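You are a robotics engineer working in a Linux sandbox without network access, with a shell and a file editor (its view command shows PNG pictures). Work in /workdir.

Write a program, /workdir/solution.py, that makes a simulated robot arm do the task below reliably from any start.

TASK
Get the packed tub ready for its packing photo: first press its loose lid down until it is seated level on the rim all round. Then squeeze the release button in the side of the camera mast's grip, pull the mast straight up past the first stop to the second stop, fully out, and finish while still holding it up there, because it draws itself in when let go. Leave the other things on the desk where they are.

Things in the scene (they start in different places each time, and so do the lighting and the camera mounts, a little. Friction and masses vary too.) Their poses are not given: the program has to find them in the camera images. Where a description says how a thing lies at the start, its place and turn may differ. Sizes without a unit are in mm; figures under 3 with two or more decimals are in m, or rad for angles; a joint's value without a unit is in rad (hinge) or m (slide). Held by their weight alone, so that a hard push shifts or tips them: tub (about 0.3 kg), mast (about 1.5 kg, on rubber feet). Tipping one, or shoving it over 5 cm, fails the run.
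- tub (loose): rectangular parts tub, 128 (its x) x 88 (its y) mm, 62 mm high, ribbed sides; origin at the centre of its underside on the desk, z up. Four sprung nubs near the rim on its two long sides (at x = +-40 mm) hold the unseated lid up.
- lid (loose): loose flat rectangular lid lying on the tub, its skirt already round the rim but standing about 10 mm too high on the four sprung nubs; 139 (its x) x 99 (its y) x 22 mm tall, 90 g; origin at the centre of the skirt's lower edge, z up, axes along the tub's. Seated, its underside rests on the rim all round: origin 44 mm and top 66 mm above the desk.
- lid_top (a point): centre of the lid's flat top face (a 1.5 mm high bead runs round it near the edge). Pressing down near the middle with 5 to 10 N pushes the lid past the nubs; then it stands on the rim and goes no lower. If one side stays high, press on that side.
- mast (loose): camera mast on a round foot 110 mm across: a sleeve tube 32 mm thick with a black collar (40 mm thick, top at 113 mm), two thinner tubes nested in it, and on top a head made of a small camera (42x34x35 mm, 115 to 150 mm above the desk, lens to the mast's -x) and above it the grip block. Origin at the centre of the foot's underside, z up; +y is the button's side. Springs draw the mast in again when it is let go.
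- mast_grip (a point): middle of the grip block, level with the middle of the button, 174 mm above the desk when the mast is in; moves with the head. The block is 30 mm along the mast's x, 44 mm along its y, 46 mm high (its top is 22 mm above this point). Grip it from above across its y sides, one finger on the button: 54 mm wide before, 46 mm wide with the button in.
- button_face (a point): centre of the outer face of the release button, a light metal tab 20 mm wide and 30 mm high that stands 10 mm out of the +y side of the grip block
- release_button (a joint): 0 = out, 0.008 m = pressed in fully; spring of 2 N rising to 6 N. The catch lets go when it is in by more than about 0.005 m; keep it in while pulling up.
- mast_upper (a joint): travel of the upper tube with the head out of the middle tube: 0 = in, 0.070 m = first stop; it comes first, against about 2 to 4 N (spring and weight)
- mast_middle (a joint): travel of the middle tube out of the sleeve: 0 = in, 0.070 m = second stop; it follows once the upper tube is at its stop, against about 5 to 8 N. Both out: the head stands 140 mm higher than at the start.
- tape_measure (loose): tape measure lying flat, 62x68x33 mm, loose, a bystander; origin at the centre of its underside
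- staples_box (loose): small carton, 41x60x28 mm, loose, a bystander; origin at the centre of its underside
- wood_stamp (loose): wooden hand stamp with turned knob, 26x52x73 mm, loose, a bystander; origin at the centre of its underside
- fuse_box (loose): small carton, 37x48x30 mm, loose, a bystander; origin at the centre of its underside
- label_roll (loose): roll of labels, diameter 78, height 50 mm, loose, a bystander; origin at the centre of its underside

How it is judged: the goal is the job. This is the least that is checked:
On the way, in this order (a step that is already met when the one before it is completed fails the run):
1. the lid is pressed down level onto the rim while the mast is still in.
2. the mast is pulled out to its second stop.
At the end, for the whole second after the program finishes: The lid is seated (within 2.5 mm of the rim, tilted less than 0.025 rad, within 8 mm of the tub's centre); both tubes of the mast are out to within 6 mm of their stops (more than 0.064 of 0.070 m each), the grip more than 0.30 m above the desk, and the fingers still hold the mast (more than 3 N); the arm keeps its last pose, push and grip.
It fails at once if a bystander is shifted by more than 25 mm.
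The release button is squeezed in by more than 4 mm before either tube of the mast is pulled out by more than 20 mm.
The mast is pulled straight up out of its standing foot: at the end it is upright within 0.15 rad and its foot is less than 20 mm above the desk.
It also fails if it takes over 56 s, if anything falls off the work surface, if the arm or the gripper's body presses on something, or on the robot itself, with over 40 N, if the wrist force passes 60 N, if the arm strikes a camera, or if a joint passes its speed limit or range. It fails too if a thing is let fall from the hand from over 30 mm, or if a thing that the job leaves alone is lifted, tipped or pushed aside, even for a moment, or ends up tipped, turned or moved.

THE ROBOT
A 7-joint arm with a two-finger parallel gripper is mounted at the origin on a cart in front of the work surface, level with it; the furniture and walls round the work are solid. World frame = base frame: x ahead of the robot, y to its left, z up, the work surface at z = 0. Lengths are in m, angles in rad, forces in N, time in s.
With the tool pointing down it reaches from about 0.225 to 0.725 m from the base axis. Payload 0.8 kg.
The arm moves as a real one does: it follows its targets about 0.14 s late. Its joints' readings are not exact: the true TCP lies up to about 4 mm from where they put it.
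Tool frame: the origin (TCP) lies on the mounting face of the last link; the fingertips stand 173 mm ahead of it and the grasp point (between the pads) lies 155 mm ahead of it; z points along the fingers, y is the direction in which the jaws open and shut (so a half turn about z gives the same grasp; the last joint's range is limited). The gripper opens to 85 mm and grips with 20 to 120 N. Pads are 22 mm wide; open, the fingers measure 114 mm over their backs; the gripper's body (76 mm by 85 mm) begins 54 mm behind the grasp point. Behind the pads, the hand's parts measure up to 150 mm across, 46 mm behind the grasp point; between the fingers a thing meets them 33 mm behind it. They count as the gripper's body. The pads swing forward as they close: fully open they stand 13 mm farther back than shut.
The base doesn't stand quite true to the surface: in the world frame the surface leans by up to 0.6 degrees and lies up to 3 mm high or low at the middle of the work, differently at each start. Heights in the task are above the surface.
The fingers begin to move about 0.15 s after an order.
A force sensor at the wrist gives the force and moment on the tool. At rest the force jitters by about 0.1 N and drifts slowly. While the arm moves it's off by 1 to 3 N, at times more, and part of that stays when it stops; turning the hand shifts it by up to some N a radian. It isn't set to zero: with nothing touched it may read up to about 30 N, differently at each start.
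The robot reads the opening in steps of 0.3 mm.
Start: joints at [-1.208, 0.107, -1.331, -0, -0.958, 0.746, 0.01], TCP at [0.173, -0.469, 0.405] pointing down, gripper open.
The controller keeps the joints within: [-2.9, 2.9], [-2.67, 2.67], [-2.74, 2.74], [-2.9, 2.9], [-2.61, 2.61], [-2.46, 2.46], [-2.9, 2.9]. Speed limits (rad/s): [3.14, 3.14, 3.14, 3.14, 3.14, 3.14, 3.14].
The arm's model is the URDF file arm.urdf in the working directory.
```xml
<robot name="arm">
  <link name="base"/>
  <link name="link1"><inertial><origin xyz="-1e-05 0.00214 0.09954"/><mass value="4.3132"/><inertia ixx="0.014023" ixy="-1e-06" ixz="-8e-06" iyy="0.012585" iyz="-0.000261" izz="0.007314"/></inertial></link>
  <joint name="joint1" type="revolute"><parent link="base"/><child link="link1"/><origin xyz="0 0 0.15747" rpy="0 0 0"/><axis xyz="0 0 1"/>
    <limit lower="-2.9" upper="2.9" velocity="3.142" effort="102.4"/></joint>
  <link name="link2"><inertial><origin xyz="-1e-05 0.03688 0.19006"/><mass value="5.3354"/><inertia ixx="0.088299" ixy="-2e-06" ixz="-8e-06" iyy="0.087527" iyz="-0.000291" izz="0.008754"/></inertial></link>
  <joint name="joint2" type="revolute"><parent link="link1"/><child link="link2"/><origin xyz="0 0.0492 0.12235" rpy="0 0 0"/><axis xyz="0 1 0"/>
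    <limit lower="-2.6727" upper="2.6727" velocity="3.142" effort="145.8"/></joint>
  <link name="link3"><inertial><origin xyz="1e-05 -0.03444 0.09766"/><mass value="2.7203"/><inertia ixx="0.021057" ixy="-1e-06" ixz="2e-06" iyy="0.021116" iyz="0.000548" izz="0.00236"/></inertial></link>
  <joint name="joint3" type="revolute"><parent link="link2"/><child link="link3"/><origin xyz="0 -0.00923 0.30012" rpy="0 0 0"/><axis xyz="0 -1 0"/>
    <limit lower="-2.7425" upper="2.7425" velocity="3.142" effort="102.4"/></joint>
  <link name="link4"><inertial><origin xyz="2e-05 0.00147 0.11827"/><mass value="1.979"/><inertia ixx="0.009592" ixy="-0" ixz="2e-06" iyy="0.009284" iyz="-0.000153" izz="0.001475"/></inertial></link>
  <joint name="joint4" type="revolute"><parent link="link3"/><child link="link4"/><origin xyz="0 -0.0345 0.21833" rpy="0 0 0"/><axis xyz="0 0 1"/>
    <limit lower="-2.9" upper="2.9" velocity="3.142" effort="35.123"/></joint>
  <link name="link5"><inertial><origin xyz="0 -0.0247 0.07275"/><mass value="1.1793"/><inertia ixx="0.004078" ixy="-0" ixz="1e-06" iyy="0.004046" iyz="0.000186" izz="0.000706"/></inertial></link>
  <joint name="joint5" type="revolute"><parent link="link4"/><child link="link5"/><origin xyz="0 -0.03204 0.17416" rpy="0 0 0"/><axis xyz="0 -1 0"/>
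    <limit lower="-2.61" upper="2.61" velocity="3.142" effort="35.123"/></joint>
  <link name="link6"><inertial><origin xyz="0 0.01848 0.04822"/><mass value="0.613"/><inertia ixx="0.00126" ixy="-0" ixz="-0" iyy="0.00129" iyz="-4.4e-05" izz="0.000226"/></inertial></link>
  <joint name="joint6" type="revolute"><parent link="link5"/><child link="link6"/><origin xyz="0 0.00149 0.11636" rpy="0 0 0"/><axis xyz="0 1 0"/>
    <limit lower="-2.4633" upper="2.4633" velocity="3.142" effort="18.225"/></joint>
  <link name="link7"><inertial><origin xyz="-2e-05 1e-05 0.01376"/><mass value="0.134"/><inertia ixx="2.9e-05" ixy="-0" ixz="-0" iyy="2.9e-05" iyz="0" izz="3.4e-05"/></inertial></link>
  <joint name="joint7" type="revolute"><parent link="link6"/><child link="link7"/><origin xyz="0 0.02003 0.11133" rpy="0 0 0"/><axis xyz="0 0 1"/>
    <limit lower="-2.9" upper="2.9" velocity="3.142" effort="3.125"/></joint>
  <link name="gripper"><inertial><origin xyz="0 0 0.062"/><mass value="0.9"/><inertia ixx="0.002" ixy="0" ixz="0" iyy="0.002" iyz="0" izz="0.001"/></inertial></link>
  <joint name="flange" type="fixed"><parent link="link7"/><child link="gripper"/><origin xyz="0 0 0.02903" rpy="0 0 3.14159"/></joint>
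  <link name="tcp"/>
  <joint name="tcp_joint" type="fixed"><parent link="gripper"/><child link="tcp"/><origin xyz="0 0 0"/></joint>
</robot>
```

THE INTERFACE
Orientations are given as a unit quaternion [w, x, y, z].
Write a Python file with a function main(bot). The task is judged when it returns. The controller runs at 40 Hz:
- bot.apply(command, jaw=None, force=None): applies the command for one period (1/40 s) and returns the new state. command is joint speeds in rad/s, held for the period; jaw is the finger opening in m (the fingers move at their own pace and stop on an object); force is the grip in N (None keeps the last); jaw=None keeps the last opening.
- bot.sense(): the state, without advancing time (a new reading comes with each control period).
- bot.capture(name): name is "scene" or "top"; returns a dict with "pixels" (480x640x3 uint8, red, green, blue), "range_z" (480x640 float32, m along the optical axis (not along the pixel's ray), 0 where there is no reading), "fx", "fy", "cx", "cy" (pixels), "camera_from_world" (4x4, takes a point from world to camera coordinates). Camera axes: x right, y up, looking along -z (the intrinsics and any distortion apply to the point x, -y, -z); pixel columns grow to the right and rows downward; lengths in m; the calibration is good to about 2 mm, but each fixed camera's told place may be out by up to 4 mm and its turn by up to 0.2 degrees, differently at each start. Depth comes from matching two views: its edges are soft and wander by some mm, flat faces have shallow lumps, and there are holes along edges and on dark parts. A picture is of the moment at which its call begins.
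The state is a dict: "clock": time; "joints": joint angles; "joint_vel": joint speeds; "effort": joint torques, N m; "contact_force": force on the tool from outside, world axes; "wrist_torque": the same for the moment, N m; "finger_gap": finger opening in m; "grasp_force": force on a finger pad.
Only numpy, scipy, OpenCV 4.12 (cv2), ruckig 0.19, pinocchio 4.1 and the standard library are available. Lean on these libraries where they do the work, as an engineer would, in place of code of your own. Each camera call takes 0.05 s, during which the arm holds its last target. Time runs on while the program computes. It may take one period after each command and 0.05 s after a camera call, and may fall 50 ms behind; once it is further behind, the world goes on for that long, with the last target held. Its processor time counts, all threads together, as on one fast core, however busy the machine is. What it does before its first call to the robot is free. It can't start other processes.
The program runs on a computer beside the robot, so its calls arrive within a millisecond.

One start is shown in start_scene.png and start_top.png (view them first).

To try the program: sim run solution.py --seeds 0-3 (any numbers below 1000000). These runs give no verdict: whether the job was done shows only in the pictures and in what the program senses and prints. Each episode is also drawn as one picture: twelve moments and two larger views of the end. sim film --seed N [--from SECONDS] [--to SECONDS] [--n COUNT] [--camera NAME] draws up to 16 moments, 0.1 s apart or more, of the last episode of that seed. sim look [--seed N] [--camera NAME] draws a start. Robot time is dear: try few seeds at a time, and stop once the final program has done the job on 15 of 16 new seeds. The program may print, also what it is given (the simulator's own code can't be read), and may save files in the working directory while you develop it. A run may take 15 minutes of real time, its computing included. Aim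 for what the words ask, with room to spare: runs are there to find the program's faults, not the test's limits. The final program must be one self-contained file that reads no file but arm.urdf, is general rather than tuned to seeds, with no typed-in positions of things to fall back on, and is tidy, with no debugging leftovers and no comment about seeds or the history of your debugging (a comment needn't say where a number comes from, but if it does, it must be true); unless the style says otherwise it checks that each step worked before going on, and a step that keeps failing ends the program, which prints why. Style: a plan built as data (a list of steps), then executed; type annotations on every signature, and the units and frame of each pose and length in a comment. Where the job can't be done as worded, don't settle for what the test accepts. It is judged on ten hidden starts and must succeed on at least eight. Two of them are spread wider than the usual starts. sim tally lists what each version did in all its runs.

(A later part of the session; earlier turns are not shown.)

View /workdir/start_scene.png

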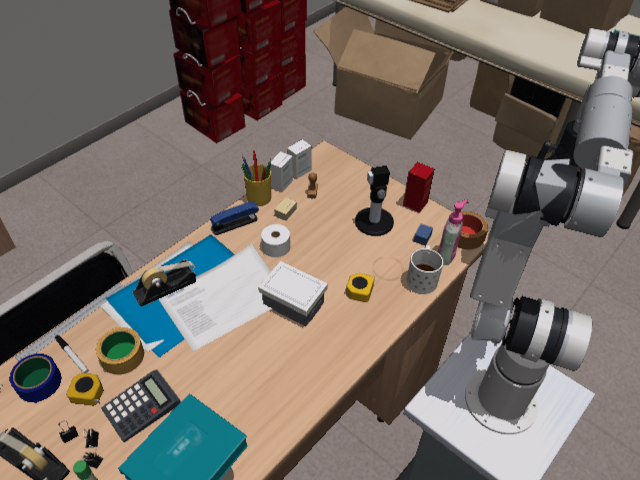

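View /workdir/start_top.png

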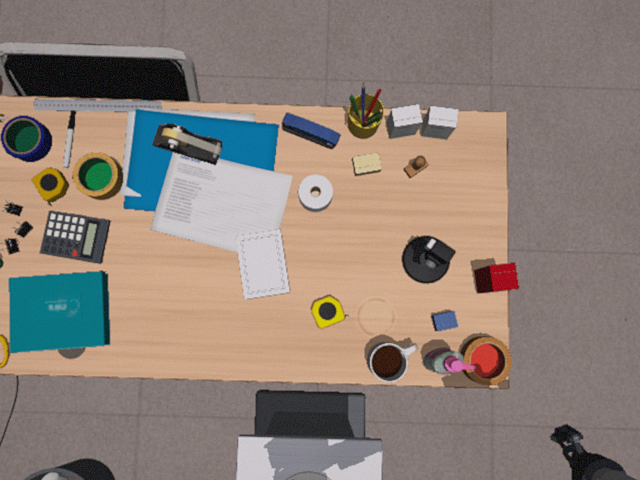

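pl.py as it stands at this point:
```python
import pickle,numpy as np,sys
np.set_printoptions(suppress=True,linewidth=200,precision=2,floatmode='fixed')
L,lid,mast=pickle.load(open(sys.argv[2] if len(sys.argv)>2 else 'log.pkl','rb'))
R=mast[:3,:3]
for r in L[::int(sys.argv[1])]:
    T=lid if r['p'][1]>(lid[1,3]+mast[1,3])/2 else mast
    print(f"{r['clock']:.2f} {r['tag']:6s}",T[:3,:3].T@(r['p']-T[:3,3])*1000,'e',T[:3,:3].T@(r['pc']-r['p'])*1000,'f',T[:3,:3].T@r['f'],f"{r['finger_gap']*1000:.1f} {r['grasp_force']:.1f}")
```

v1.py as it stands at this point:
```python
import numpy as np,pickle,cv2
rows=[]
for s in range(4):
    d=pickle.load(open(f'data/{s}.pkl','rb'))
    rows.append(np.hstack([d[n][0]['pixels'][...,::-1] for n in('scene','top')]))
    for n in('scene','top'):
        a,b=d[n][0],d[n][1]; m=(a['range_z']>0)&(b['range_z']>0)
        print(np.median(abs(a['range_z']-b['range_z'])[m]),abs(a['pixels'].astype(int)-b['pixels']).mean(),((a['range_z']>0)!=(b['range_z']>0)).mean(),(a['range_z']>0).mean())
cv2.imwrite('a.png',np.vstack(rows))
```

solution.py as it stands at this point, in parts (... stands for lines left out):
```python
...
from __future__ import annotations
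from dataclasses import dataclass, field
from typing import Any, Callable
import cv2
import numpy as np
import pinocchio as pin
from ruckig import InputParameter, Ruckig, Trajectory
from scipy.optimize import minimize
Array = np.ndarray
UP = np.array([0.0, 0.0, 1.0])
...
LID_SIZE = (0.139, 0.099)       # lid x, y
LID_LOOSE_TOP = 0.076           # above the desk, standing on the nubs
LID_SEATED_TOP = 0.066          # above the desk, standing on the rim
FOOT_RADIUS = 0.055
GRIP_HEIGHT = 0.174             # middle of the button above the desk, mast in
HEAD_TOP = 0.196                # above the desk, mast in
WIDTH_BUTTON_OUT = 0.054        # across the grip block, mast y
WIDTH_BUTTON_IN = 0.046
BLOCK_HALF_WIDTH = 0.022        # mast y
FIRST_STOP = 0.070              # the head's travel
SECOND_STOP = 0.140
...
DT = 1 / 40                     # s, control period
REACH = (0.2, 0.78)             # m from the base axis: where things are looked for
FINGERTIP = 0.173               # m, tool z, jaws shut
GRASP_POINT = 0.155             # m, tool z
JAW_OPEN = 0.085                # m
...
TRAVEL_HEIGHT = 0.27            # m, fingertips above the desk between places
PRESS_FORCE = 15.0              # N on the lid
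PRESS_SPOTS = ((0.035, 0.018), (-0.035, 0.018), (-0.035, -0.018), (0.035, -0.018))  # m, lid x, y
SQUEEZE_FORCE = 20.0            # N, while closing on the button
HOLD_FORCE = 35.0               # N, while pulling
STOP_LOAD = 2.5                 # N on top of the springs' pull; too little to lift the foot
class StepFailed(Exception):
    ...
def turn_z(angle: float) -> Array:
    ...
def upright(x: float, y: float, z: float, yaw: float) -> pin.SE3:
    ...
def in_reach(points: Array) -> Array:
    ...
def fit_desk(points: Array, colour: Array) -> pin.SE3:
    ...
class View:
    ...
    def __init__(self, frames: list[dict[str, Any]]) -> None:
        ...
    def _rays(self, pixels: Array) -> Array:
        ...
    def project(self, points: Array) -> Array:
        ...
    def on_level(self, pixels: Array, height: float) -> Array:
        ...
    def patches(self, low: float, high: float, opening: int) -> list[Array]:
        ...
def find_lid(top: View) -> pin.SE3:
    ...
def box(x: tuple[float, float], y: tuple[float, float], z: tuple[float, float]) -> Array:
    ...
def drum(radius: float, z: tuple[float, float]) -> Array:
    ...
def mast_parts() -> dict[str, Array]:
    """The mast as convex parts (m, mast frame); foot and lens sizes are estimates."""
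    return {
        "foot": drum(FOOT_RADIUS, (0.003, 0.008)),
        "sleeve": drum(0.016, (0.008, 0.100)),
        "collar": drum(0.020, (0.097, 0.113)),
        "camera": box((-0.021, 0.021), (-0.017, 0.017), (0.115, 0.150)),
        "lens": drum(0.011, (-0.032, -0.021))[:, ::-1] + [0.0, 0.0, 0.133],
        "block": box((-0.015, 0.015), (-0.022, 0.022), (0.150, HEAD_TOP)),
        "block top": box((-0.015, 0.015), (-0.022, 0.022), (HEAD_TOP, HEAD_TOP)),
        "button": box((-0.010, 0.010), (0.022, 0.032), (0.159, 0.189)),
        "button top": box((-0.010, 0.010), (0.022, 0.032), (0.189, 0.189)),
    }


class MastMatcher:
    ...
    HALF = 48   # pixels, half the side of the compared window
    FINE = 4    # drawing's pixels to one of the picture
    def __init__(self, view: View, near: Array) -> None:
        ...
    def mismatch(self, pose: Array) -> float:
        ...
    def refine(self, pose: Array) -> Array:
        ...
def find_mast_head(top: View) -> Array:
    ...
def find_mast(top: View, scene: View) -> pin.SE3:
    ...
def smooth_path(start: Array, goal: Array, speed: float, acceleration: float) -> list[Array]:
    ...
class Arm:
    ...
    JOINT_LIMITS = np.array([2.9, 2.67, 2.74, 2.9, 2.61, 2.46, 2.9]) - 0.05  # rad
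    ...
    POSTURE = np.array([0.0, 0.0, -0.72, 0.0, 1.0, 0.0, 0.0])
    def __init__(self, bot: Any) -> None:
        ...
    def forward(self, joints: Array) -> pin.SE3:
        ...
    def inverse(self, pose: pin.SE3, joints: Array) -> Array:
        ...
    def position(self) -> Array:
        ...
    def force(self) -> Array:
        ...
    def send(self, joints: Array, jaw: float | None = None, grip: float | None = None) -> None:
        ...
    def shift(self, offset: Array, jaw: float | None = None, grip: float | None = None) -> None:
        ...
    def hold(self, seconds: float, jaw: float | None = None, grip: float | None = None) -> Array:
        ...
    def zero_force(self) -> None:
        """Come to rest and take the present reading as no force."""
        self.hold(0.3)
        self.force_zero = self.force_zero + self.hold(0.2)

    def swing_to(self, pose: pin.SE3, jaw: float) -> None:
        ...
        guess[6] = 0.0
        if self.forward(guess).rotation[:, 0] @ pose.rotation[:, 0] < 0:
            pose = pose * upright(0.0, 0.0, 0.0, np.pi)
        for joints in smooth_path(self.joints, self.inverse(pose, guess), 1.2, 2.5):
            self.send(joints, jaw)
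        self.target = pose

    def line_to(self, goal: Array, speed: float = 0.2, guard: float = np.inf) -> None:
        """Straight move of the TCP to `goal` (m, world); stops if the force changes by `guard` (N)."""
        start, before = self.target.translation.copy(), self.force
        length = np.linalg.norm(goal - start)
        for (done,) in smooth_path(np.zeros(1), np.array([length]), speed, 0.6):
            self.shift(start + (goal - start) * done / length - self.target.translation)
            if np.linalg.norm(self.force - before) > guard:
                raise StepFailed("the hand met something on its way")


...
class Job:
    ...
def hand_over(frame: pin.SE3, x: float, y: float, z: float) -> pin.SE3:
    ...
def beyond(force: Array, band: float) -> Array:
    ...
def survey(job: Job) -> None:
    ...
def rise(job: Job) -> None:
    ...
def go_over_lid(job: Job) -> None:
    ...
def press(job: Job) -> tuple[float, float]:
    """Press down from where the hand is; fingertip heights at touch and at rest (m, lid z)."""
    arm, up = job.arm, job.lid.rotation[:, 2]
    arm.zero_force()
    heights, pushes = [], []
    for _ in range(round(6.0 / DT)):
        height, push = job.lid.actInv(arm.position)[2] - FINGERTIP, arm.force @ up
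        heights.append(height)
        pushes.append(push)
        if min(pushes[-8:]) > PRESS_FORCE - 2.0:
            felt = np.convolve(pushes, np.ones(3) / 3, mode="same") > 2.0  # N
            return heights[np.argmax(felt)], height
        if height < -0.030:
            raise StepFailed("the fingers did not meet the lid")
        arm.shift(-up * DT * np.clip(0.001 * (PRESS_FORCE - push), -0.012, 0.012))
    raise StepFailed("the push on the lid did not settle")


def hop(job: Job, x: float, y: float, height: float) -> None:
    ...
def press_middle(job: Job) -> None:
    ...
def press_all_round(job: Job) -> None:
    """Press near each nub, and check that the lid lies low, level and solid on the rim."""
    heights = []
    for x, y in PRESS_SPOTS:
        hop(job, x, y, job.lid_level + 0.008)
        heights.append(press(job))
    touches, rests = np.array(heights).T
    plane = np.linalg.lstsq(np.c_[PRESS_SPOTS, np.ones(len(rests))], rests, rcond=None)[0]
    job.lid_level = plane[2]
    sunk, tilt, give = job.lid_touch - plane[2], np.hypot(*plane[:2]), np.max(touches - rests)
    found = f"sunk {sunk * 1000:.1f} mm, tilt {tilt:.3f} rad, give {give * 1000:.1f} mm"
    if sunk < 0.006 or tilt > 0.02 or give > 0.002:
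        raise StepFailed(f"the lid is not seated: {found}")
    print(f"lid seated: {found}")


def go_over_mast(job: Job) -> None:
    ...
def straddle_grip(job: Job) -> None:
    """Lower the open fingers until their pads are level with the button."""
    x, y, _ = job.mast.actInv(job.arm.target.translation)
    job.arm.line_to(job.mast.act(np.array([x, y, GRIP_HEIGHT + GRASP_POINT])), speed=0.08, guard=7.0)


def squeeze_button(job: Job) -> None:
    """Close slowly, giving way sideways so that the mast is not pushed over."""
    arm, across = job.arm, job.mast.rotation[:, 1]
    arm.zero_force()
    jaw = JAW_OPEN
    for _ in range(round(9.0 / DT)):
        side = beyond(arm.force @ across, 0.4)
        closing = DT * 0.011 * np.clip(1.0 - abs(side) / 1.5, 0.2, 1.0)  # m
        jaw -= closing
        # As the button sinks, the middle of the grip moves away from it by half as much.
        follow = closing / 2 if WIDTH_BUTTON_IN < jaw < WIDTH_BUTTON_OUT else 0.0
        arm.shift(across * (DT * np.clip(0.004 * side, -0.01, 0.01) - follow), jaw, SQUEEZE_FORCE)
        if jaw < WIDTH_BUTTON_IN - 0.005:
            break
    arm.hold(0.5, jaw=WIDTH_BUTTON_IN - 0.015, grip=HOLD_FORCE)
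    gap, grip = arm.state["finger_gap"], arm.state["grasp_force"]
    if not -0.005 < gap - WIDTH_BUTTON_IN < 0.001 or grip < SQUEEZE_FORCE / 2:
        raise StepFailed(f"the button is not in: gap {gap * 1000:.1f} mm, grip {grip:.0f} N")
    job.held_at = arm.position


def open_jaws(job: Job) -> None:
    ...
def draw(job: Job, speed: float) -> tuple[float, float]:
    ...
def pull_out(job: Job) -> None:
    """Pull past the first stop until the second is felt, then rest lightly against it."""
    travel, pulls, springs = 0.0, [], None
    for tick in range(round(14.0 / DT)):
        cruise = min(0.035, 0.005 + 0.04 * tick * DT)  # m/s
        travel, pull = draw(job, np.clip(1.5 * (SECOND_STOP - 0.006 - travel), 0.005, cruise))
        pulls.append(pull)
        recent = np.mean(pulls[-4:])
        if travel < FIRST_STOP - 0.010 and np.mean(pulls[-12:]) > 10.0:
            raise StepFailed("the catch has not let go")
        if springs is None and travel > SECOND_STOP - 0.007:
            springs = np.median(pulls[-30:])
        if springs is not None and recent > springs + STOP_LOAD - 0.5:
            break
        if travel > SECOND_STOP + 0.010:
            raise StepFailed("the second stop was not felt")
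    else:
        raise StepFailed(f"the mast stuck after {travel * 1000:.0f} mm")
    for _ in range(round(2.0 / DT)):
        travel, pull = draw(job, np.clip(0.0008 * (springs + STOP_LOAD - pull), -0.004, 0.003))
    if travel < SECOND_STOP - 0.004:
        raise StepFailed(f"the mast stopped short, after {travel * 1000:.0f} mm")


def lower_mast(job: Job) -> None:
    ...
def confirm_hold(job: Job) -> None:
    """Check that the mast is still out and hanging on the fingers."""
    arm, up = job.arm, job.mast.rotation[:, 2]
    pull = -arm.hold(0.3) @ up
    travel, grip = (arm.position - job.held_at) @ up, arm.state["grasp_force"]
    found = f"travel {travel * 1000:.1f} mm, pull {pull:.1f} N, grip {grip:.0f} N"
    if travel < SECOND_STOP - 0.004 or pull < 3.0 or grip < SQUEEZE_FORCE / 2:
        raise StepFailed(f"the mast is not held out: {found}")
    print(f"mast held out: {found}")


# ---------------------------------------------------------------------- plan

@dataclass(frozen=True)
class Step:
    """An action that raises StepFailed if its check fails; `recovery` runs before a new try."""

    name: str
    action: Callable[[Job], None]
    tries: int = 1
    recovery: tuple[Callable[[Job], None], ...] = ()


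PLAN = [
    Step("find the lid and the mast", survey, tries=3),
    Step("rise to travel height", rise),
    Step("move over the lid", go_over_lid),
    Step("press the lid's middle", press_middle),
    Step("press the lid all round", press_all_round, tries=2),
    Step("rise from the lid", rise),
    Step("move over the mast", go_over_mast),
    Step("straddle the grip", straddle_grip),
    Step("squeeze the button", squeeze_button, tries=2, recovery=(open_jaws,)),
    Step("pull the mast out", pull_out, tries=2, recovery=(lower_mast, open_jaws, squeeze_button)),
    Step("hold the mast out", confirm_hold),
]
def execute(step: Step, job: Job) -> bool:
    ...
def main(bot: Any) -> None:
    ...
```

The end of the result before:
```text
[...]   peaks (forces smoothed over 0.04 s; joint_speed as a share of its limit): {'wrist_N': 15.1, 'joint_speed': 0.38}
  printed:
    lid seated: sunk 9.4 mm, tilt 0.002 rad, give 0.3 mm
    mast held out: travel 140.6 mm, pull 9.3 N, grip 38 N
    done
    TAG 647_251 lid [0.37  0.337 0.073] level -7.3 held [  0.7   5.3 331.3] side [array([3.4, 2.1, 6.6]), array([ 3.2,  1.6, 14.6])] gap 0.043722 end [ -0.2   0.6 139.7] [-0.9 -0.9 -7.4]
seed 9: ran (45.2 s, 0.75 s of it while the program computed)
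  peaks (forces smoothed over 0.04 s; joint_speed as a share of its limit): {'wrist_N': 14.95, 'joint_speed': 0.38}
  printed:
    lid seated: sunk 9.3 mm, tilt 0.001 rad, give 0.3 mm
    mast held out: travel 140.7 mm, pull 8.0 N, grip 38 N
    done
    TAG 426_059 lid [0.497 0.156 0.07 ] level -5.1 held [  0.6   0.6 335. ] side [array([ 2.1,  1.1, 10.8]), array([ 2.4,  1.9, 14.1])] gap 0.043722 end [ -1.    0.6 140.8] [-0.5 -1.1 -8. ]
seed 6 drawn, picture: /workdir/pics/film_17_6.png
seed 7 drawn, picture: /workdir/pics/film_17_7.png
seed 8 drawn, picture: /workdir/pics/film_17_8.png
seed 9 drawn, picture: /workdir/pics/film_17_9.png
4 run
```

```bash
cd /workdir; python3 pl.py 6 logs/675_133.pkl | cut -c1-130 | awk 'NR>25 && NR<85 || NR>195 && NR < 232 || NR>262'
cat > v6.py <<'E'
import sys,pickle,numpy as np,cv2,glob
from solution import *
ims=[]
for f in sys.argv[1:]:
    C=pickle.load(open(f,'rb')); t0,s0,t1,s1=[View(x) for x in (C[:4],C[4:8],C[-8:-4],C[-4:])]
    m=find_mast(t0,s0); l=find_lid(t0); r=[]
    for P,w,h in((m.translation+[0,0,.02],40,40),(l.translation-[0,0,.02],53,53)):
        c=s0.project(s0.desk.actInv(P)).astype(int)
        a,b=[v.colour[c[1]-h:c[1]+h,c[0]-w:c[0]+w,::-1] for v in(s0,s1)]
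        for x in(a,b,np.clip(128+2*(b-a),0,255))[(w==53):]: r.append(cv2.resize(x.astype(np.uint8),(300,300),interpolation=cv2.INTER_CUBIC))
    ims.append(np.hstack(r))
cv2.imwrite('a.png',np.vstack(ims))
E
python3 v6.py logs/*.cam
```

View /workdir/a.png

```text
5.05 go_over_lid [ -2.10   0.02 243.08] e [  2.10  -0.02 -24.76] f [ 4.62 -5.73  1.57] 0.0 0.0
5.20 go_over_lid [ -1.90   0.14 215.30] e [  1.90  -0.14 -16.00] f [ 5.11 -5.82 -0.73] 0.0 0.0
5.35 go_over_lid [ -1.62   0.27 198.14] e [ 1.62 -0.27 -4.93] f [ 3.50 -6.21 -0.66] 0.0 0.0
5.50 press_middle [ -1.44  -0.10 194.01] e [ 1.44  0.10 -1.01] f [ 4.15 -6.15  1.19] 0.0 0.0
5.65 press_middle [ -1.36  -0.30 193.87] e [ 1.36  0.30 -0.87] f [ 4.35 -6.33  1.08] 0.0 0.0
5.80 press_middle [ -1.10  -0.25 193.59] e [ 1.10  0.25 -0.59] f [ 4.46 -6.01  0.89] 0.0 0.0
5.95 press_middle [ -0.99  -0.21 193.45] e [ 0.99  0.21 -0.75] f [-0.14 -0.20 -0.06] 0.0 0.0
6.10 press_middle [ -1.08  -0.27 192.95] e [ 1.08  0.27 -2.05] f [ 0.25 -0.03  0.39] 0.0 0.0
6.25 press_middle [ -0.88  -0.18 190.80] e [ 0.88  0.18 -1.70] f [-0.03 -0.23  0.49] 0.0 0.0
6.40 press_middle [ -0.91  -0.25 189.03] e [ 0.91  0.25 -1.73] f [ 0.23 -0.39 -0.08] 0.0 0.0
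6.55 press_middle [ -0.89  -0.25 187.21] e [ 0.89  0.25 -1.71] f [ 0.30  0.38 -0.07] 0.0 0.0
6.70 press_middle [ -0.90  -0.25 185.40] e [ 0.90  0.25 -1.70] f [ 0.14 -0.34 -0.59] 0.0 0.0
6.85 press_middle [ -0.90  -0.26 183.64] e [ 0.90  0.26 -1.74] f [-0.06 -0.29  0.00] 0.0 0.0
7.00 press_middle [ -0.89  -0.25 181.80] e [ 0.89  0.25 -1.70] f [ 0.27 -0.03 -0.02] 0.0 0.0
7.15 press_middle [ -0.90  -0.24 180.00] e [ 0.90  0.24 -1.70] f [0.04 0.10 0.09] 0.0 0.0
7.30 press_middle [ -0.92  -0.23 178.22] e [ 0.92  0.23 -1.72] f [-0.02 -0.13  0.65] 0.0 0.0
7.45 press_middle [ -0.92  -0.21 176.41] e [ 0.92  0.21 -1.71] f [ 0.07 -0.14  0.24] 0.0 0.0
7.60 press_middle [ -0.93  -0.22 174.61] e [ 0.93  0.22 -1.71] f [ 0.13  0.27 -0.25] 0.0 0.0
7.75 press_middle [ -0.92  -0.22 172.80] e [ 0.92  0.22 -1.70] f [-0.28 -0.02  0.08] 0.0 0.0
7.90 press_middle [ -0.87  -0.32 171.01] e [ 0.87  0.32 -1.71] f [ 0.03 -0.09  0.23] 0.0 0.0
8.05 press_middle [ -0.87  -0.32 169.19] e [ 0.87  0.32 -1.69] f [-0.08  0.04 -0.29] 0.0 0.0
8.20 press_middle [ -0.88  -0.30 167.41] e [ 0.88  0.30 -1.71] f [ 0.07  0.24 -0.06] 0.0 0.0
8.35 press_middle [ -0.90  -0.30 165.71] e [ 0.90  0.30 -1.81] f [0.26 0.21 1.91] 0.0 1.0
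8.50 press_middle [ -1.07  -0.36 165.25] e [ 1.07  0.36 -3.06] f [1.16 0.21 5.60] 0.0 2.9
8.65 press_middle [ -1.60  -0.57 164.45] e [ 1.60  0.57 -3.48] f [0.44 0.36 7.65] 0.0 3.6
8.80 press_middle [ -1.83  -0.78 163.23] e [ 1.83  0.78 -3.41] f [ 0.20 -0.23  6.14] -0.0 3.2
8.95 press_middle [ -1.83  -0.91 161.33] e [ 1.83  0.91 -2.99] f [ 0.34 -0.72  5.48] -0.0 2.8
9.10 press_middle [ -1.89  -0.37 159.64] e [ 1.89  0.37 -2.75] f [-0.76  0.43  3.41] 0.0 1.7
9.25 press_middle [ -0.95  -0.29 156.27] e [ 0.95  0.29 -1.16] f [-0.56  0.60 11.73] -0.0 7.7
9.40 press_middle [ -1.04  -0.29 156.33] e [ 1.04  0.29 -2.52] f [0.38 0.86 6.40] 0.0 3.2
9.55 press_middle [ -1.04  -0.25 156.27] e [ 1.04  0.25 -3.40] f [ 1.60  1.07 11.10] 0.0 5.7
9.70 press_middle [ -1.02  -0.28 156.28] e [ 1.02  0.28 -3.83] f [ 1.87  1.39 13.25] 0.0 6.7
9.85 press_middle [ -1.03  -0.27 156.28] e [ 1.03  0.27 -4.01] f [ 2.24  1.40 14.22] 0.0 7.2
10.00 press_all_round [ -1.02  -0.28 156.28] e [ 1.02  0.28 -2.03] f [ 2.28  1.45 14.38] 0.0 7.3
10.15 press_all_round [ -0.97  -0.24 156.32] e [0.97 0.24 4.98] f [-0.66  0.22  5.98] 0.0 3.0
10.30 press_all_round [  1.27   0.79 158.00] e [-1.27 -0.79  6.27] f [ 0.42  0.74 -0.71] 0.0 0.0
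10.45 press_all_round [ -0.16   0.08 162.48] e [1.20 0.46 1.80] f [-0.05 -0.36 -0.16] 0.0 0.0
10.60 press_all_round [  0.81   0.62 164.65] e [ 9.23  4.55 -0.37] f [-0.80  0.06 -0.06] 0.0 0.0
10.75 press_all_round [ 11.58   6.17 164.95] e [12.89  6.42 -0.67] f [-0.03  1.63 -1.21] 0.0 0.0
10.90 press_all_round [ 25.19  13.16 165.22] e [ 8.63  4.23 -0.94] f [-0.05  0.99  1.13] 0.0 0.0
11.05 press_all_round [ 32.59  16.94 165.12] e [ 2.41  1.06 -0.85] f [ 0.87 -0.05  0.10] 0.0 0.0
11.20 press_all_round [ 33.75  17.58 164.66] e [ 1.25  0.42 -0.38] f [-0.51  0.11 -0.19] 0.0 0.0
11.35 press_all_round [ 33.95  17.68 164.45] e [ 1.05  0.32 -0.17] f [-0.16 -0.03 -0.13] 0.0 0.0
11.50 press_all_round [ 34.00  17.72 164.42] e [ 1.00  0.28 -0.14] f [-0.11  0.02 -0.24] 0.0 0.0
11.65 press_all_round [ 34.05  17.73 164.33] e [ 0.95  0.27 -1.25] f [-0.07  0.17  0.00] 0.0 0.0
11.80 press_all_round [ 34.00  17.69 163.86] e [ 1.00  0.31 -2.58] f [-0.29  0.01  0.39] 0.0 0.0
11.95 press_all_round [ 34.08  17.78 161.72] e [ 0.92  0.22 -2.24] f [ 0.13  0.56 -0.10] 0.0 0.0
12.10 press_all_round [ 34.06  17.75 159.58] e [ 0.94  0.25 -1.90] f [0.33 0.03 0.30] 0.0 0.0
12.25 press_all_round [ 34.06  17.78 157.61] e [ 0.94  0.22 -1.73] f [ 0.08  0.51 -0.05] 0.0 0.0
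12.40 press_all_round [ 33.97  17.72 156.50] e [ 1.03  0.28 -2.35] f [0.80 0.40 5.62] 0.0 2.9
12.55 press_all_round [ 33.95  17.71 156.44] e [ 1.05  0.29 -3.51] f [ 2.02  0.90 10.34] 0.0 5.0
12.70 press_all_round [ 33.96  17.70 156.43] e [ 1.04  0.30 -3.94] f [ 2.81  1.18 13.42] 0.0 6.6
12.85 press_all_round [ 33.96  17.72 156.41] e [ 1.04  0.28 -4.07] f [ 3.09  1.45 14.51] 0.0 7.2
13.00 press_all_round [ 33.97  17.71 156.40] e [ 1.03  0.29 -2.08] f [ 3.10  1.34 14.78] 0.0 7.3
13.15 press_all_round [ 34.03  17.73 156.51] e [0.97 0.27 4.83] f [-0.02 -0.09  4.71] 0.0 2.4
13.30 press_all_round [ 35.68  18.57 159.09] e [-0.68 -0.57  5.18] f [ 0.64  1.13 -0.76] 0.0 0.0
13.45 press_all_round [ 34.55  18.00 162.96] e [-0.73  0.00  1.32] f [ 0.27  0.16 -0.31] 0.0 0.0
13.60 press_all_round [ 32.06  17.39 164.68] e [-8.77  0.61 -0.40] f [ 0.96 -1.03 -0.49] 0.0 0.0
13.75 press_all_round [ 18.68  17.39 164.94] e [-17.09   0.61  -0.66] f [-0.57 -0.02  0.34] 0.0 0.0
30.55 squeeze_button [  0.30   4.31 329.33] e [-0.30  0.69 -0.33] f [-0.16 -0.11 -0.19] 62.1 0.0
30.70 squeeze_button [  0.31   4.32 329.32] e [-0.31  0.68 -0.32] f [-0.07  0.06 -0.22] 60.7 0.0
30.85 squeeze_button [  0.31   4.33 329.33] e [-0.31  0.67 -0.33] f [-0.03  0.05 -0.29] 59.0 0.0
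31.00 squeeze_button [  0.38   4.58 329.45] e [-0.38  0.43 -0.45] f [-0.12  0.76  0.24] 57.3 0.4
31.15 squeeze_button [  0.37   4.93 329.56] e [-0.37  0.58 -0.56] f [-0.13  1.26  1.31] 55.5 0.9
31.30 squeeze_button [  0.26   5.14 328.69] e [-0.26  1.24  0.31] f [0.26 2.30 1.41] 54.8 1.0
31.45 squeeze_button [  0.16   5.71 328.39] e [-0.16  1.64  0.61] f [0.07 1.47 0.58] 54.5 0.6
31.60 squeeze_button [  0.08   6.19 328.52] e [-0.08  1.09  0.48] f [-0.23  0.64 -0.83] 54.1 1.1
31.75 squeeze_button [  0.05   6.08 328.69] e [-0.05  0.46  0.31] f [-0.27  0.01 -0.69] 53.1 2.4
31.90 squeeze_button [ -0.03   5.73 328.99] e [ 0.03 -0.03  0.01] f [ 0.13 -1.31 -1.42] 51.7 3.8
32.05 squeeze_button [  0.15   5.09 329.29] e [-0.15 -0.28 -0.29] f [ 0.03 -1.40 -1.81] 50.3 4.6
32.20 squeeze_button [  0.27   4.42 329.35] e [-0.27 -0.47 -0.35] f [-0.33 -0.49 -1.30] 50.0 4.4
32.35 squeeze_button [  0.35   3.72 329.49] e [-0.35 -0.59 -0.49] f [-0.42 -0.15 -0.34] 48.9 4.4
32.50 squeeze_button [  0.33   2.83 329.75] e [-0.33 -0.20 -0.75] f [-0.42  0.61  0.04] 47.5 4.8
32.65 squeeze_button [  0.26   2.24 329.98] e [-0.26  0.59 -0.98] f [-0.12  0.81  0.48] 45.8 5.7
32.80 squeeze_button [  0.20   2.16 330.22] e [-0.20  0.72 -1.22] f [-0.34  0.15  1.31] 44.8 14.0
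32.95 squeeze_button [  0.12   2.09 330.34] e [-0.12  0.79 -1.34] f [-0.35  0.04  2.54] 44.1 20.2
33.10 squeeze_button [  0.15   2.13 330.47] e [-0.15  0.75 -1.47] f [-0.66  0.07  2.50] 43.7 36.8
33.25 squeeze_button [  0.14   2.12 330.44] e [-0.14  0.76 -1.44] f [-1.05  0.37  3.09] 43.7 36.8
33.40 squeeze_button [  0.16   2.11 330.42] e [-0.16  0.78 -1.42] f [-1.15  0.51  3.91] 43.7 36.9
33.55 pull_out [  0.17   2.10 330.39] e [-0.21  0.79 -0.94] f [-1.27  0.59  4.34] 43.7 36.9
33.70 pull_out [  0.18   2.09 330.41] e [-0.31  0.79  0.62] f [-1.32  0.60  4.30] 43.7 36.9
33.85 pull_out [  0.22   2.01 330.43] e [-0.40  0.87  3.07] f [-0.79 -0.01  3.25] 43.7 36.8
34.00 pull_out [  0.31   1.86 330.53] e [-0.50  1.02  6.34] f [ 0.07 -0.88 -0.27] 43.7 36.5
34.15 pull_out [  0.38   1.73 332.85] e [-0.56  1.02  8.30] f [ 0.90 -2.08 -4.44] 43.7 36.5
34.30 pull_out [  0.22   2.01 340.83] e [-0.38  0.50  5.42] f [ 0.51 -1.76 -5.07] 43.7 36.5
34.45 pull_out [  0.22   2.02 346.67] e [-0.35  0.35  4.83] f [ 1.18 -1.25 -4.03] 43.7 36.5
34.60 pull_out [  0.24   2.01 352.35] e [-0.32  0.30  4.40] f [ 0.42 -1.41 -4.50] 43.7 36.5
34.75 pull_out [  0.28   1.98 357.73] e [-0.34  0.30  4.27] f [ 0.60 -1.23 -4.13] 43.7 36.5
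34.90 pull_out [  0.32   1.97 363.02] e [-0.38  0.25  4.23] f [ 0.72 -0.80 -4.21] 43.7 36.4
35.05 pull_out [  0.35   1.97 368.29] e [-0.41  0.24  4.21] f [ 0.12 -1.17 -3.21] 43.7 36.4
35.20 pull_out [  0.36   1.96 373.57] e [-0.42  0.23  4.18] f [ 0.32 -0.35 -4.13] 43.7 36.4
35.35 pull_out [  0.38   1.94 378.82] e [-0.44  0.24  4.18] f [ 0.04 -0.95 -4.39] 43.7 36.4
35.50 pull_out [  0.34   1.90 384.10] e [-0.40  0.26  4.15] f [ 0.28 -0.35 -4.54] 43.7 36.3
35.65 pull_out [  0.31   1.84 389.33] e [-0.37  0.31  4.17] f [ 0.11 -0.51 -4.96] 43.7 36.3
35.80 pull_out [  0.30   1.82 394.61] e [-0.35  0.33  4.14] f [-0.30 -0.11 -5.26] 43.7 36.3
40.60 pull_out [  0.26   1.77 470.95] e [-0.34  0.89  0.77] f [  0.39   0.73 -12.90] 43.7 37.3
40.75 pull_out [  0.27   1.79 470.97] e [-0.35  0.87  0.46] f [  0.25   0.73 -13.04] 43.7 37.3
40.90 pull_out [  0.27   1.79 470.96] e [-0.35  0.87  0.18] f [  0.21   0.65 -12.99] 43.7 37.4
41.05 pull_out [  0.21   1.82 471.04] e [-0.28  0.85 -0.28] f [  0.39   0.74 -14.58] 43.7 37.5
41.20 pull_out [ -0.06   1.43 471.24] e [-0.02  1.25 -1.04] f [  0.02  -0.28 -14.77] 43.7 37.7
41.35 pull_out [ -0.13   1.66 471.21] e [ 0.05  1.02 -1.48] f [ -0.21  -0.17 -13.94] 43.7 37.8
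41.50 pull_out [ -0.13   1.85 471.19] e [ 0.05  0.82 -1.83] f [ -0.46  -0.37 -12.89] 43.7 37.9
41.65 pull_out [ -0.17   1.95 471.14] e [ 0.09  0.73 -2.00] f [ -0.46  -0.58 -11.50] 43.7 38.0
41.80 pull_out [ -0.15   2.00 471.10] e [ 0.08  0.67 -2.02] f [ -0.59  -0.65 -10.13] 43.7 38.2
41.95 pull_out [ -0.17   1.99 471.09] e [ 0.09  0.67 -1.94] f [-0.56 -0.86 -9.64] 43.7 38.3
42.10 pull_out [ -0.19   1.99 471.13] e [ 0.10  0.64 -1.86] f [-0.81 -1.00 -9.33] 43.7 38.4
42.25 pull_out [ -0.17   1.99 471.11] e [ 0.07  0.58 -1.71] f [-0.72 -0.97 -9.36] 43.7 38.4
42.40 confirm_hold [ -0.17   1.95 471.09] e [ 0.07  0.62 -1.67] f [-0.83 -1.41 -8.78] 43.7 38.5
42.55 confirm_hold [ -0.06   1.98 471.07] e [-0.04  0.59 -1.65] f [-0.86 -1.55 -7.81] 43.7 38.7
42.70 after  [  0.01   1.90 470.82] e [-0.11  0.67 -1.39] f [-0.61 -2.07 -7.46] 43.7 38.7
42.85 after  [  0.11   1.78 470.39] e [-0.21  0.79 -0.96] f [-0.76 -2.18 -7.62] 43.7 38.8
43.00 after  [  0.16   1.77 470.31] e [-0.27  0.79 -0.89] f [-0.93 -2.18 -7.24] 43.7 38.9
43.15 after  [  0.14   1.77 470.25] e [-0.24  0.79 -0.83] f [-0.84 -2.55 -7.37] 43.7 38.9
43.30 after  [  0.15   1.80 470.26] e [-0.26  0.76 -0.83] f [-0.79 -2.73 -7.36] 43.7 39.0
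43.45 after  [  0.16   1.83 470.26] e [-0.26  0.74 -0.84] f [-0.84 -2.86 -7.35] 43.7 39.1
```

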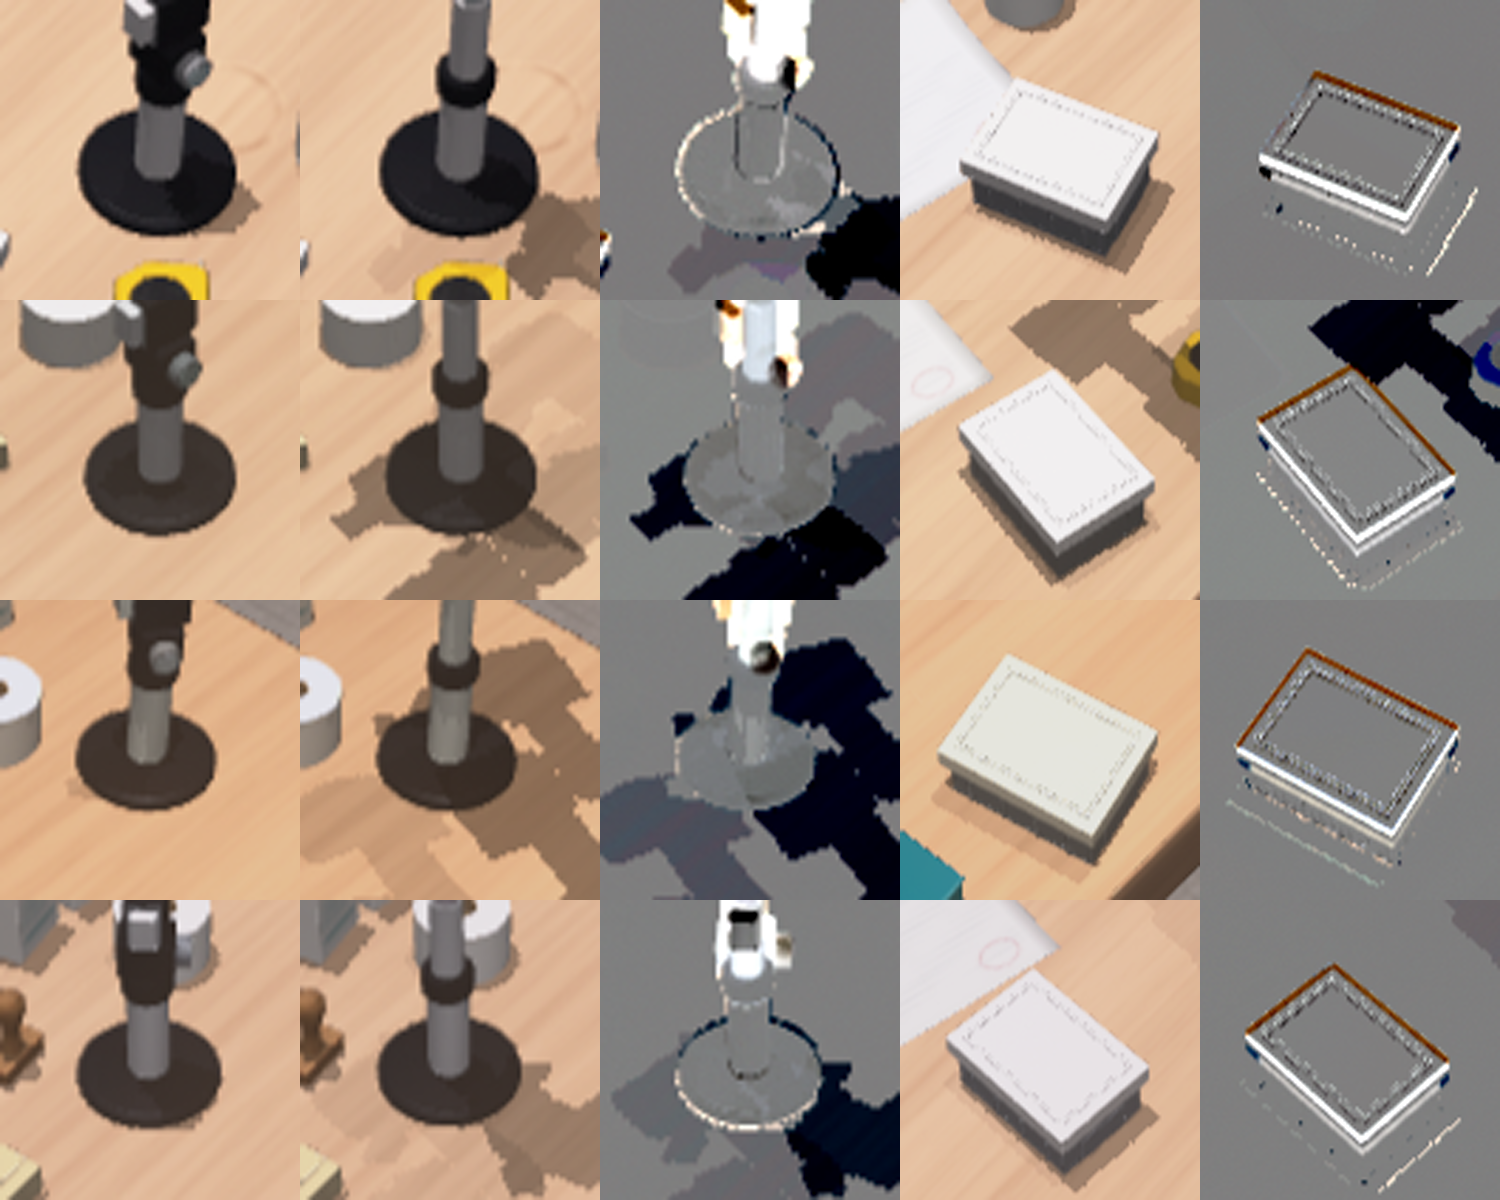

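```bash
cd /workdir; python3 - <<'E'
s=open('solution.py').read()
def rep(a,b):
    global s
    assert s.count(a)==1,a
    s=s.replace(a,b)
rep('''        self.hold(0.3)
        self.force_zero''','''        self.hold(0.2)
        self.force_zero''')
rep('speed, 0.6):','speed, 1.0):')
rep('''stops if the force changes by `guard` (N)."""
        start, before = self.target.translation.copy(), self.force
        length = np.linalg.norm(goal - start)
''','''fails if resisted by `guard` (N)."""
        start, before = self.target.translation.copy(), self.force
        length = np.linalg.norm(goal - start)
        direction = (goal - start) / max(length, 1e-9)
''')
rep('''self.shift(start + (goal - start) * done / length - self.target.translation)
            if np.linalg.norm(self.force - before) > guard:''','''self.shift(start + direction * done - self.target.translation)
            if (before - self.force) @ direction > guard:''')
rep('speed: float = 0.2,','speed: float = 0.25,')
rep('job.lid_level + 0.008','job.lid_level + 0.006')
rep('min(pushes[-8:]) > PRESS_FORCE - 2.0','min(pushes[-5:]) > PRESS_FORCE - 3.0')
rep('-0.012, 0.012','-0.015, 0.015')
rep('''    job.arm.line_to(job.mast.act(np.array([x, y, GRIP_HEIGHT + GRASP_POINT])), speed=0.08, guard=7.0)''','''    goal = job.mast.act(np.array([x, y, GRIP_HEIGHT + GRASP_POINT]))
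    job.arm.line_to(goal, speed=0.08, guard=8.0)''')
rep('''        closing = DT * 0.011 * np.clip(1.0 - abs(side) / 1.5, 0.2, 1.0)  # m
''','''        pace = 0.030 if jaw > WIDTH_BUTTON_OUT + 0.016 else 0.011       # m/s
        closing = DT * pace * np.clip(1.0 - abs(side) / 1.5, 0.2, 1.0)  # m
''')
rep('min(0.035, 0.005 + 0.04 * tick * DT)','min(0.05, 0.005 + 0.05 * tick * DT)')
rep('np.clip(1.5 * (SECOND_STOP - 0.006 - travel), 0.005, cruise)','np.clip(2.0 * (SECOND_STOP - 0.003 - travel), 0.004, cruise)')
rep('''        if springs is None and travel > SECOND_STOP - 0.007:
            springs = np.median(pulls[-30:])''','''        if springs is None and travel > SECOND_STOP - 0.004:
            springs = np.median(pulls[-30:])''')
rep('''    for _ in range(round(2.0 / DT)):
        travel, pull''','''    draw(job, -0.0007 / DT)  # take back the distance by which the arm trails its target
    for _ in range(round(1.5 / DT)):
        travel, pull''')
rep('Step("move over the lid", go_over_lid)','Step("move over the lid", go_over_lid, tries=2, recovery=(rise,))')
rep('Step("straddle the grip", straddle_grip)','Step("straddle the grip", straddle_grip, tries=2, recovery=(rise,))')
rep('Step("move over the mast", go_over_mast)','Step("move over the mast", go_over_mast)')
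open('solution.py','w').write(s)
E
cat > v7.py <<'E'
from solution import *
import pickle
np.set_printoptions(suppress=True,precision=3,linewidth=200)
for s in range(12):
    d=pickle.load(open(f'data/{s}.pkl','rb')); top=View(d['top']); o=[]
    for px in top.patches(.056,.096,13):
        ol=top.on_level(px,.076); v,a=np.linalg.eigh(np.cov(ol.T)); o.append((ol.mean(0).round(2).tolist(),round(float(np.abs(np.sqrt(12*v[::-1])-LID_SIZE).sum()*1000))))
    near=find_mast_head(top); m=MastMatcher(top,near); ys=[]
    for y0 in(0,1.6,3.1,-1.6):
        p=m.refine(np.r_[near+np.random.uniform(-.006,.006,2),y0]); t=[np.r_[p[:2],y] for y in np.linspace(-np.pi,np.pi,36,endpoint=False)]; ys.append(m.refine(min(t,key=m.mismatch))[2])
    br=top.colour.max(2); desk=np.median(br[in_reach(top.points)&(abs(top.points[...,2])<.005)]); sh=[]
    for px in top.patches(.171,.221,5):
        c=top.on_level(px,.196).mean(0); r=top.project(drum(.041,(.01,.01))+np.r_[c,0]).round().astype(int); b=br[r[:,1],r[:,0]]/desk; sh.append((c.round(2).tolist(),float(np.mean(b<.6)),round(float(np.median(b)),2)))
    print(s,o,np.array(ys),sh)
print('book',np.nanmedian(top.points[290:320,40:90,2]))
class B:
    def sense(s): return {'joints':np.array([-1.208,0.107,-1.331,0,-0.958,0.746,0.01])}
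    def apply(s,c,jaw,force): s.z.append(a.forward(a.joints).translation[2]-.173); s.v=max(s.v,abs(c).max()); return {'joints':a.joints,'contact_force':np.zeros(3)}
rng=np.random.default_rng(0); lo=9; vm=0; bad=[]
for i in range(300):
    b=B(); b.z=[]; b.v=0; a=Arm(b); a.state['contact_force']=np.zeros(3); j=Job(a)
    j.lid=upright(rng.uniform(.3,.6),rng.uniform(0,.42),.076,rng.uniform(-3.2,3.2)); r=rng.uniform(.33,.73); t=rng.uniform(-.9,.1); j.mast=upright(r*np.cos(t),r*np.sin(t),0,rng.uniform(-3.2,3.2))
    try:
        rise(j); b.z=[]; a.swing_to(hand_over(j.lid,0,0,.27-.076+.173),0); lo=min(lo,min(b.z)); a.line_to(j.lid.act(.16*UP)); rise(j); b.z=[]
        a.swing_to(hand_over(j.mast,0,0,.443),0); lo=min(lo,min(b.z)); straddle_grip(j); a.line_to(a.target.translation+.15*UP,.05); vm=max(vm,b.v)
    except StepFailed as e: bad.append((round(r,3),str(e)))
print(lo,vm,bad)
E
OMP_NUM_THREADS=1 python3 v7.py
```

```text
0 [([0.47, 0.14], 10)] [-0.824 -0.851 -0.853 -0.827] [([0.6, -0.13], 0.95, 0.24), ([0.34, -0.28], 0.025, 0.98)]
1 [([0.48, 0.17], 18)] [0.198 0.198 0.197 0.209] [([0.6, -0.16], 1.0, 0.2), ([0.33, -0.27], 0.175, 0.96)]
2 [([0.46, 0.22], 6)] [-0.379 -0.39  -0.379 -0.379] [([0.63, -0.13], 0.95, 0.24), ([0.34, -0.27], 0.25, 0.97)]
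3 [([0.39, 0.19], 15)] [-0.089 -0.096 -0.095 -0.085] [([0.63, -0.14], 0.95, 0.38), ([0.33, -0.28], 0.0, 0.98)]
4 [([0.45, 0.2], 16)] [-0.369 -0.359 -0.393 -0.383] [([0.53, -0.15], 0.975, 0.24), ([0.33, -0.27], 0.025, 0.99)]
5 [([0.45, 0.16], 15)] [-0.641 -0.658 -0.666 -0.642] [([0.52, -0.07], 0.925, 0.34), ([0.33, -0.27], 0.025, 1.0)]
6 [([0.45, 0.22], 12)] [0.606 0.622 0.605 0.621] [([0.67, -0.13], 1.0, 0.39), ([0.33, -0.28], 0.0, 0.93)]
7 [([0.42, 0.16], 16)] [-0.176 -0.173 -0.152 -0.174] [([0.6, -0.07], 0.925, 0.29), ([0.33, -0.28], 0.025, 0.98)]
8 [([0.37, 0.34], 9)] [-0.612 -0.633 -0.611 -0.623] [([0.65, -0.24], 1.0, 0.24), ([0.33, -0.28], 0.05, 0.99)]
9 [([0.5, 0.16], 17)] [-0.292 -0.292 -0.294 -0.278] [([0.42, -0.06], 1.0, 0.26), ([0.34, -0.28], 0.05, 0.94)]
10 [([0.44, 0.1], 12)] [-0.293 -0.29  -0.292 -0.294] [([0.58, -0.11], 0.95, 0.35), ([0.33, -0.27], 0.0, 0.99)]
11 [([0.45, 0.25], 14)] [-0.674 -0.685 -0.678 -0.682] [([0.57, -0.25], 0.95, 0.21), ([0.33, -0.28], 0.025, 0.94)]
book 0.05063438715073654
0.266840706676751 1.2000000000000233 []
```

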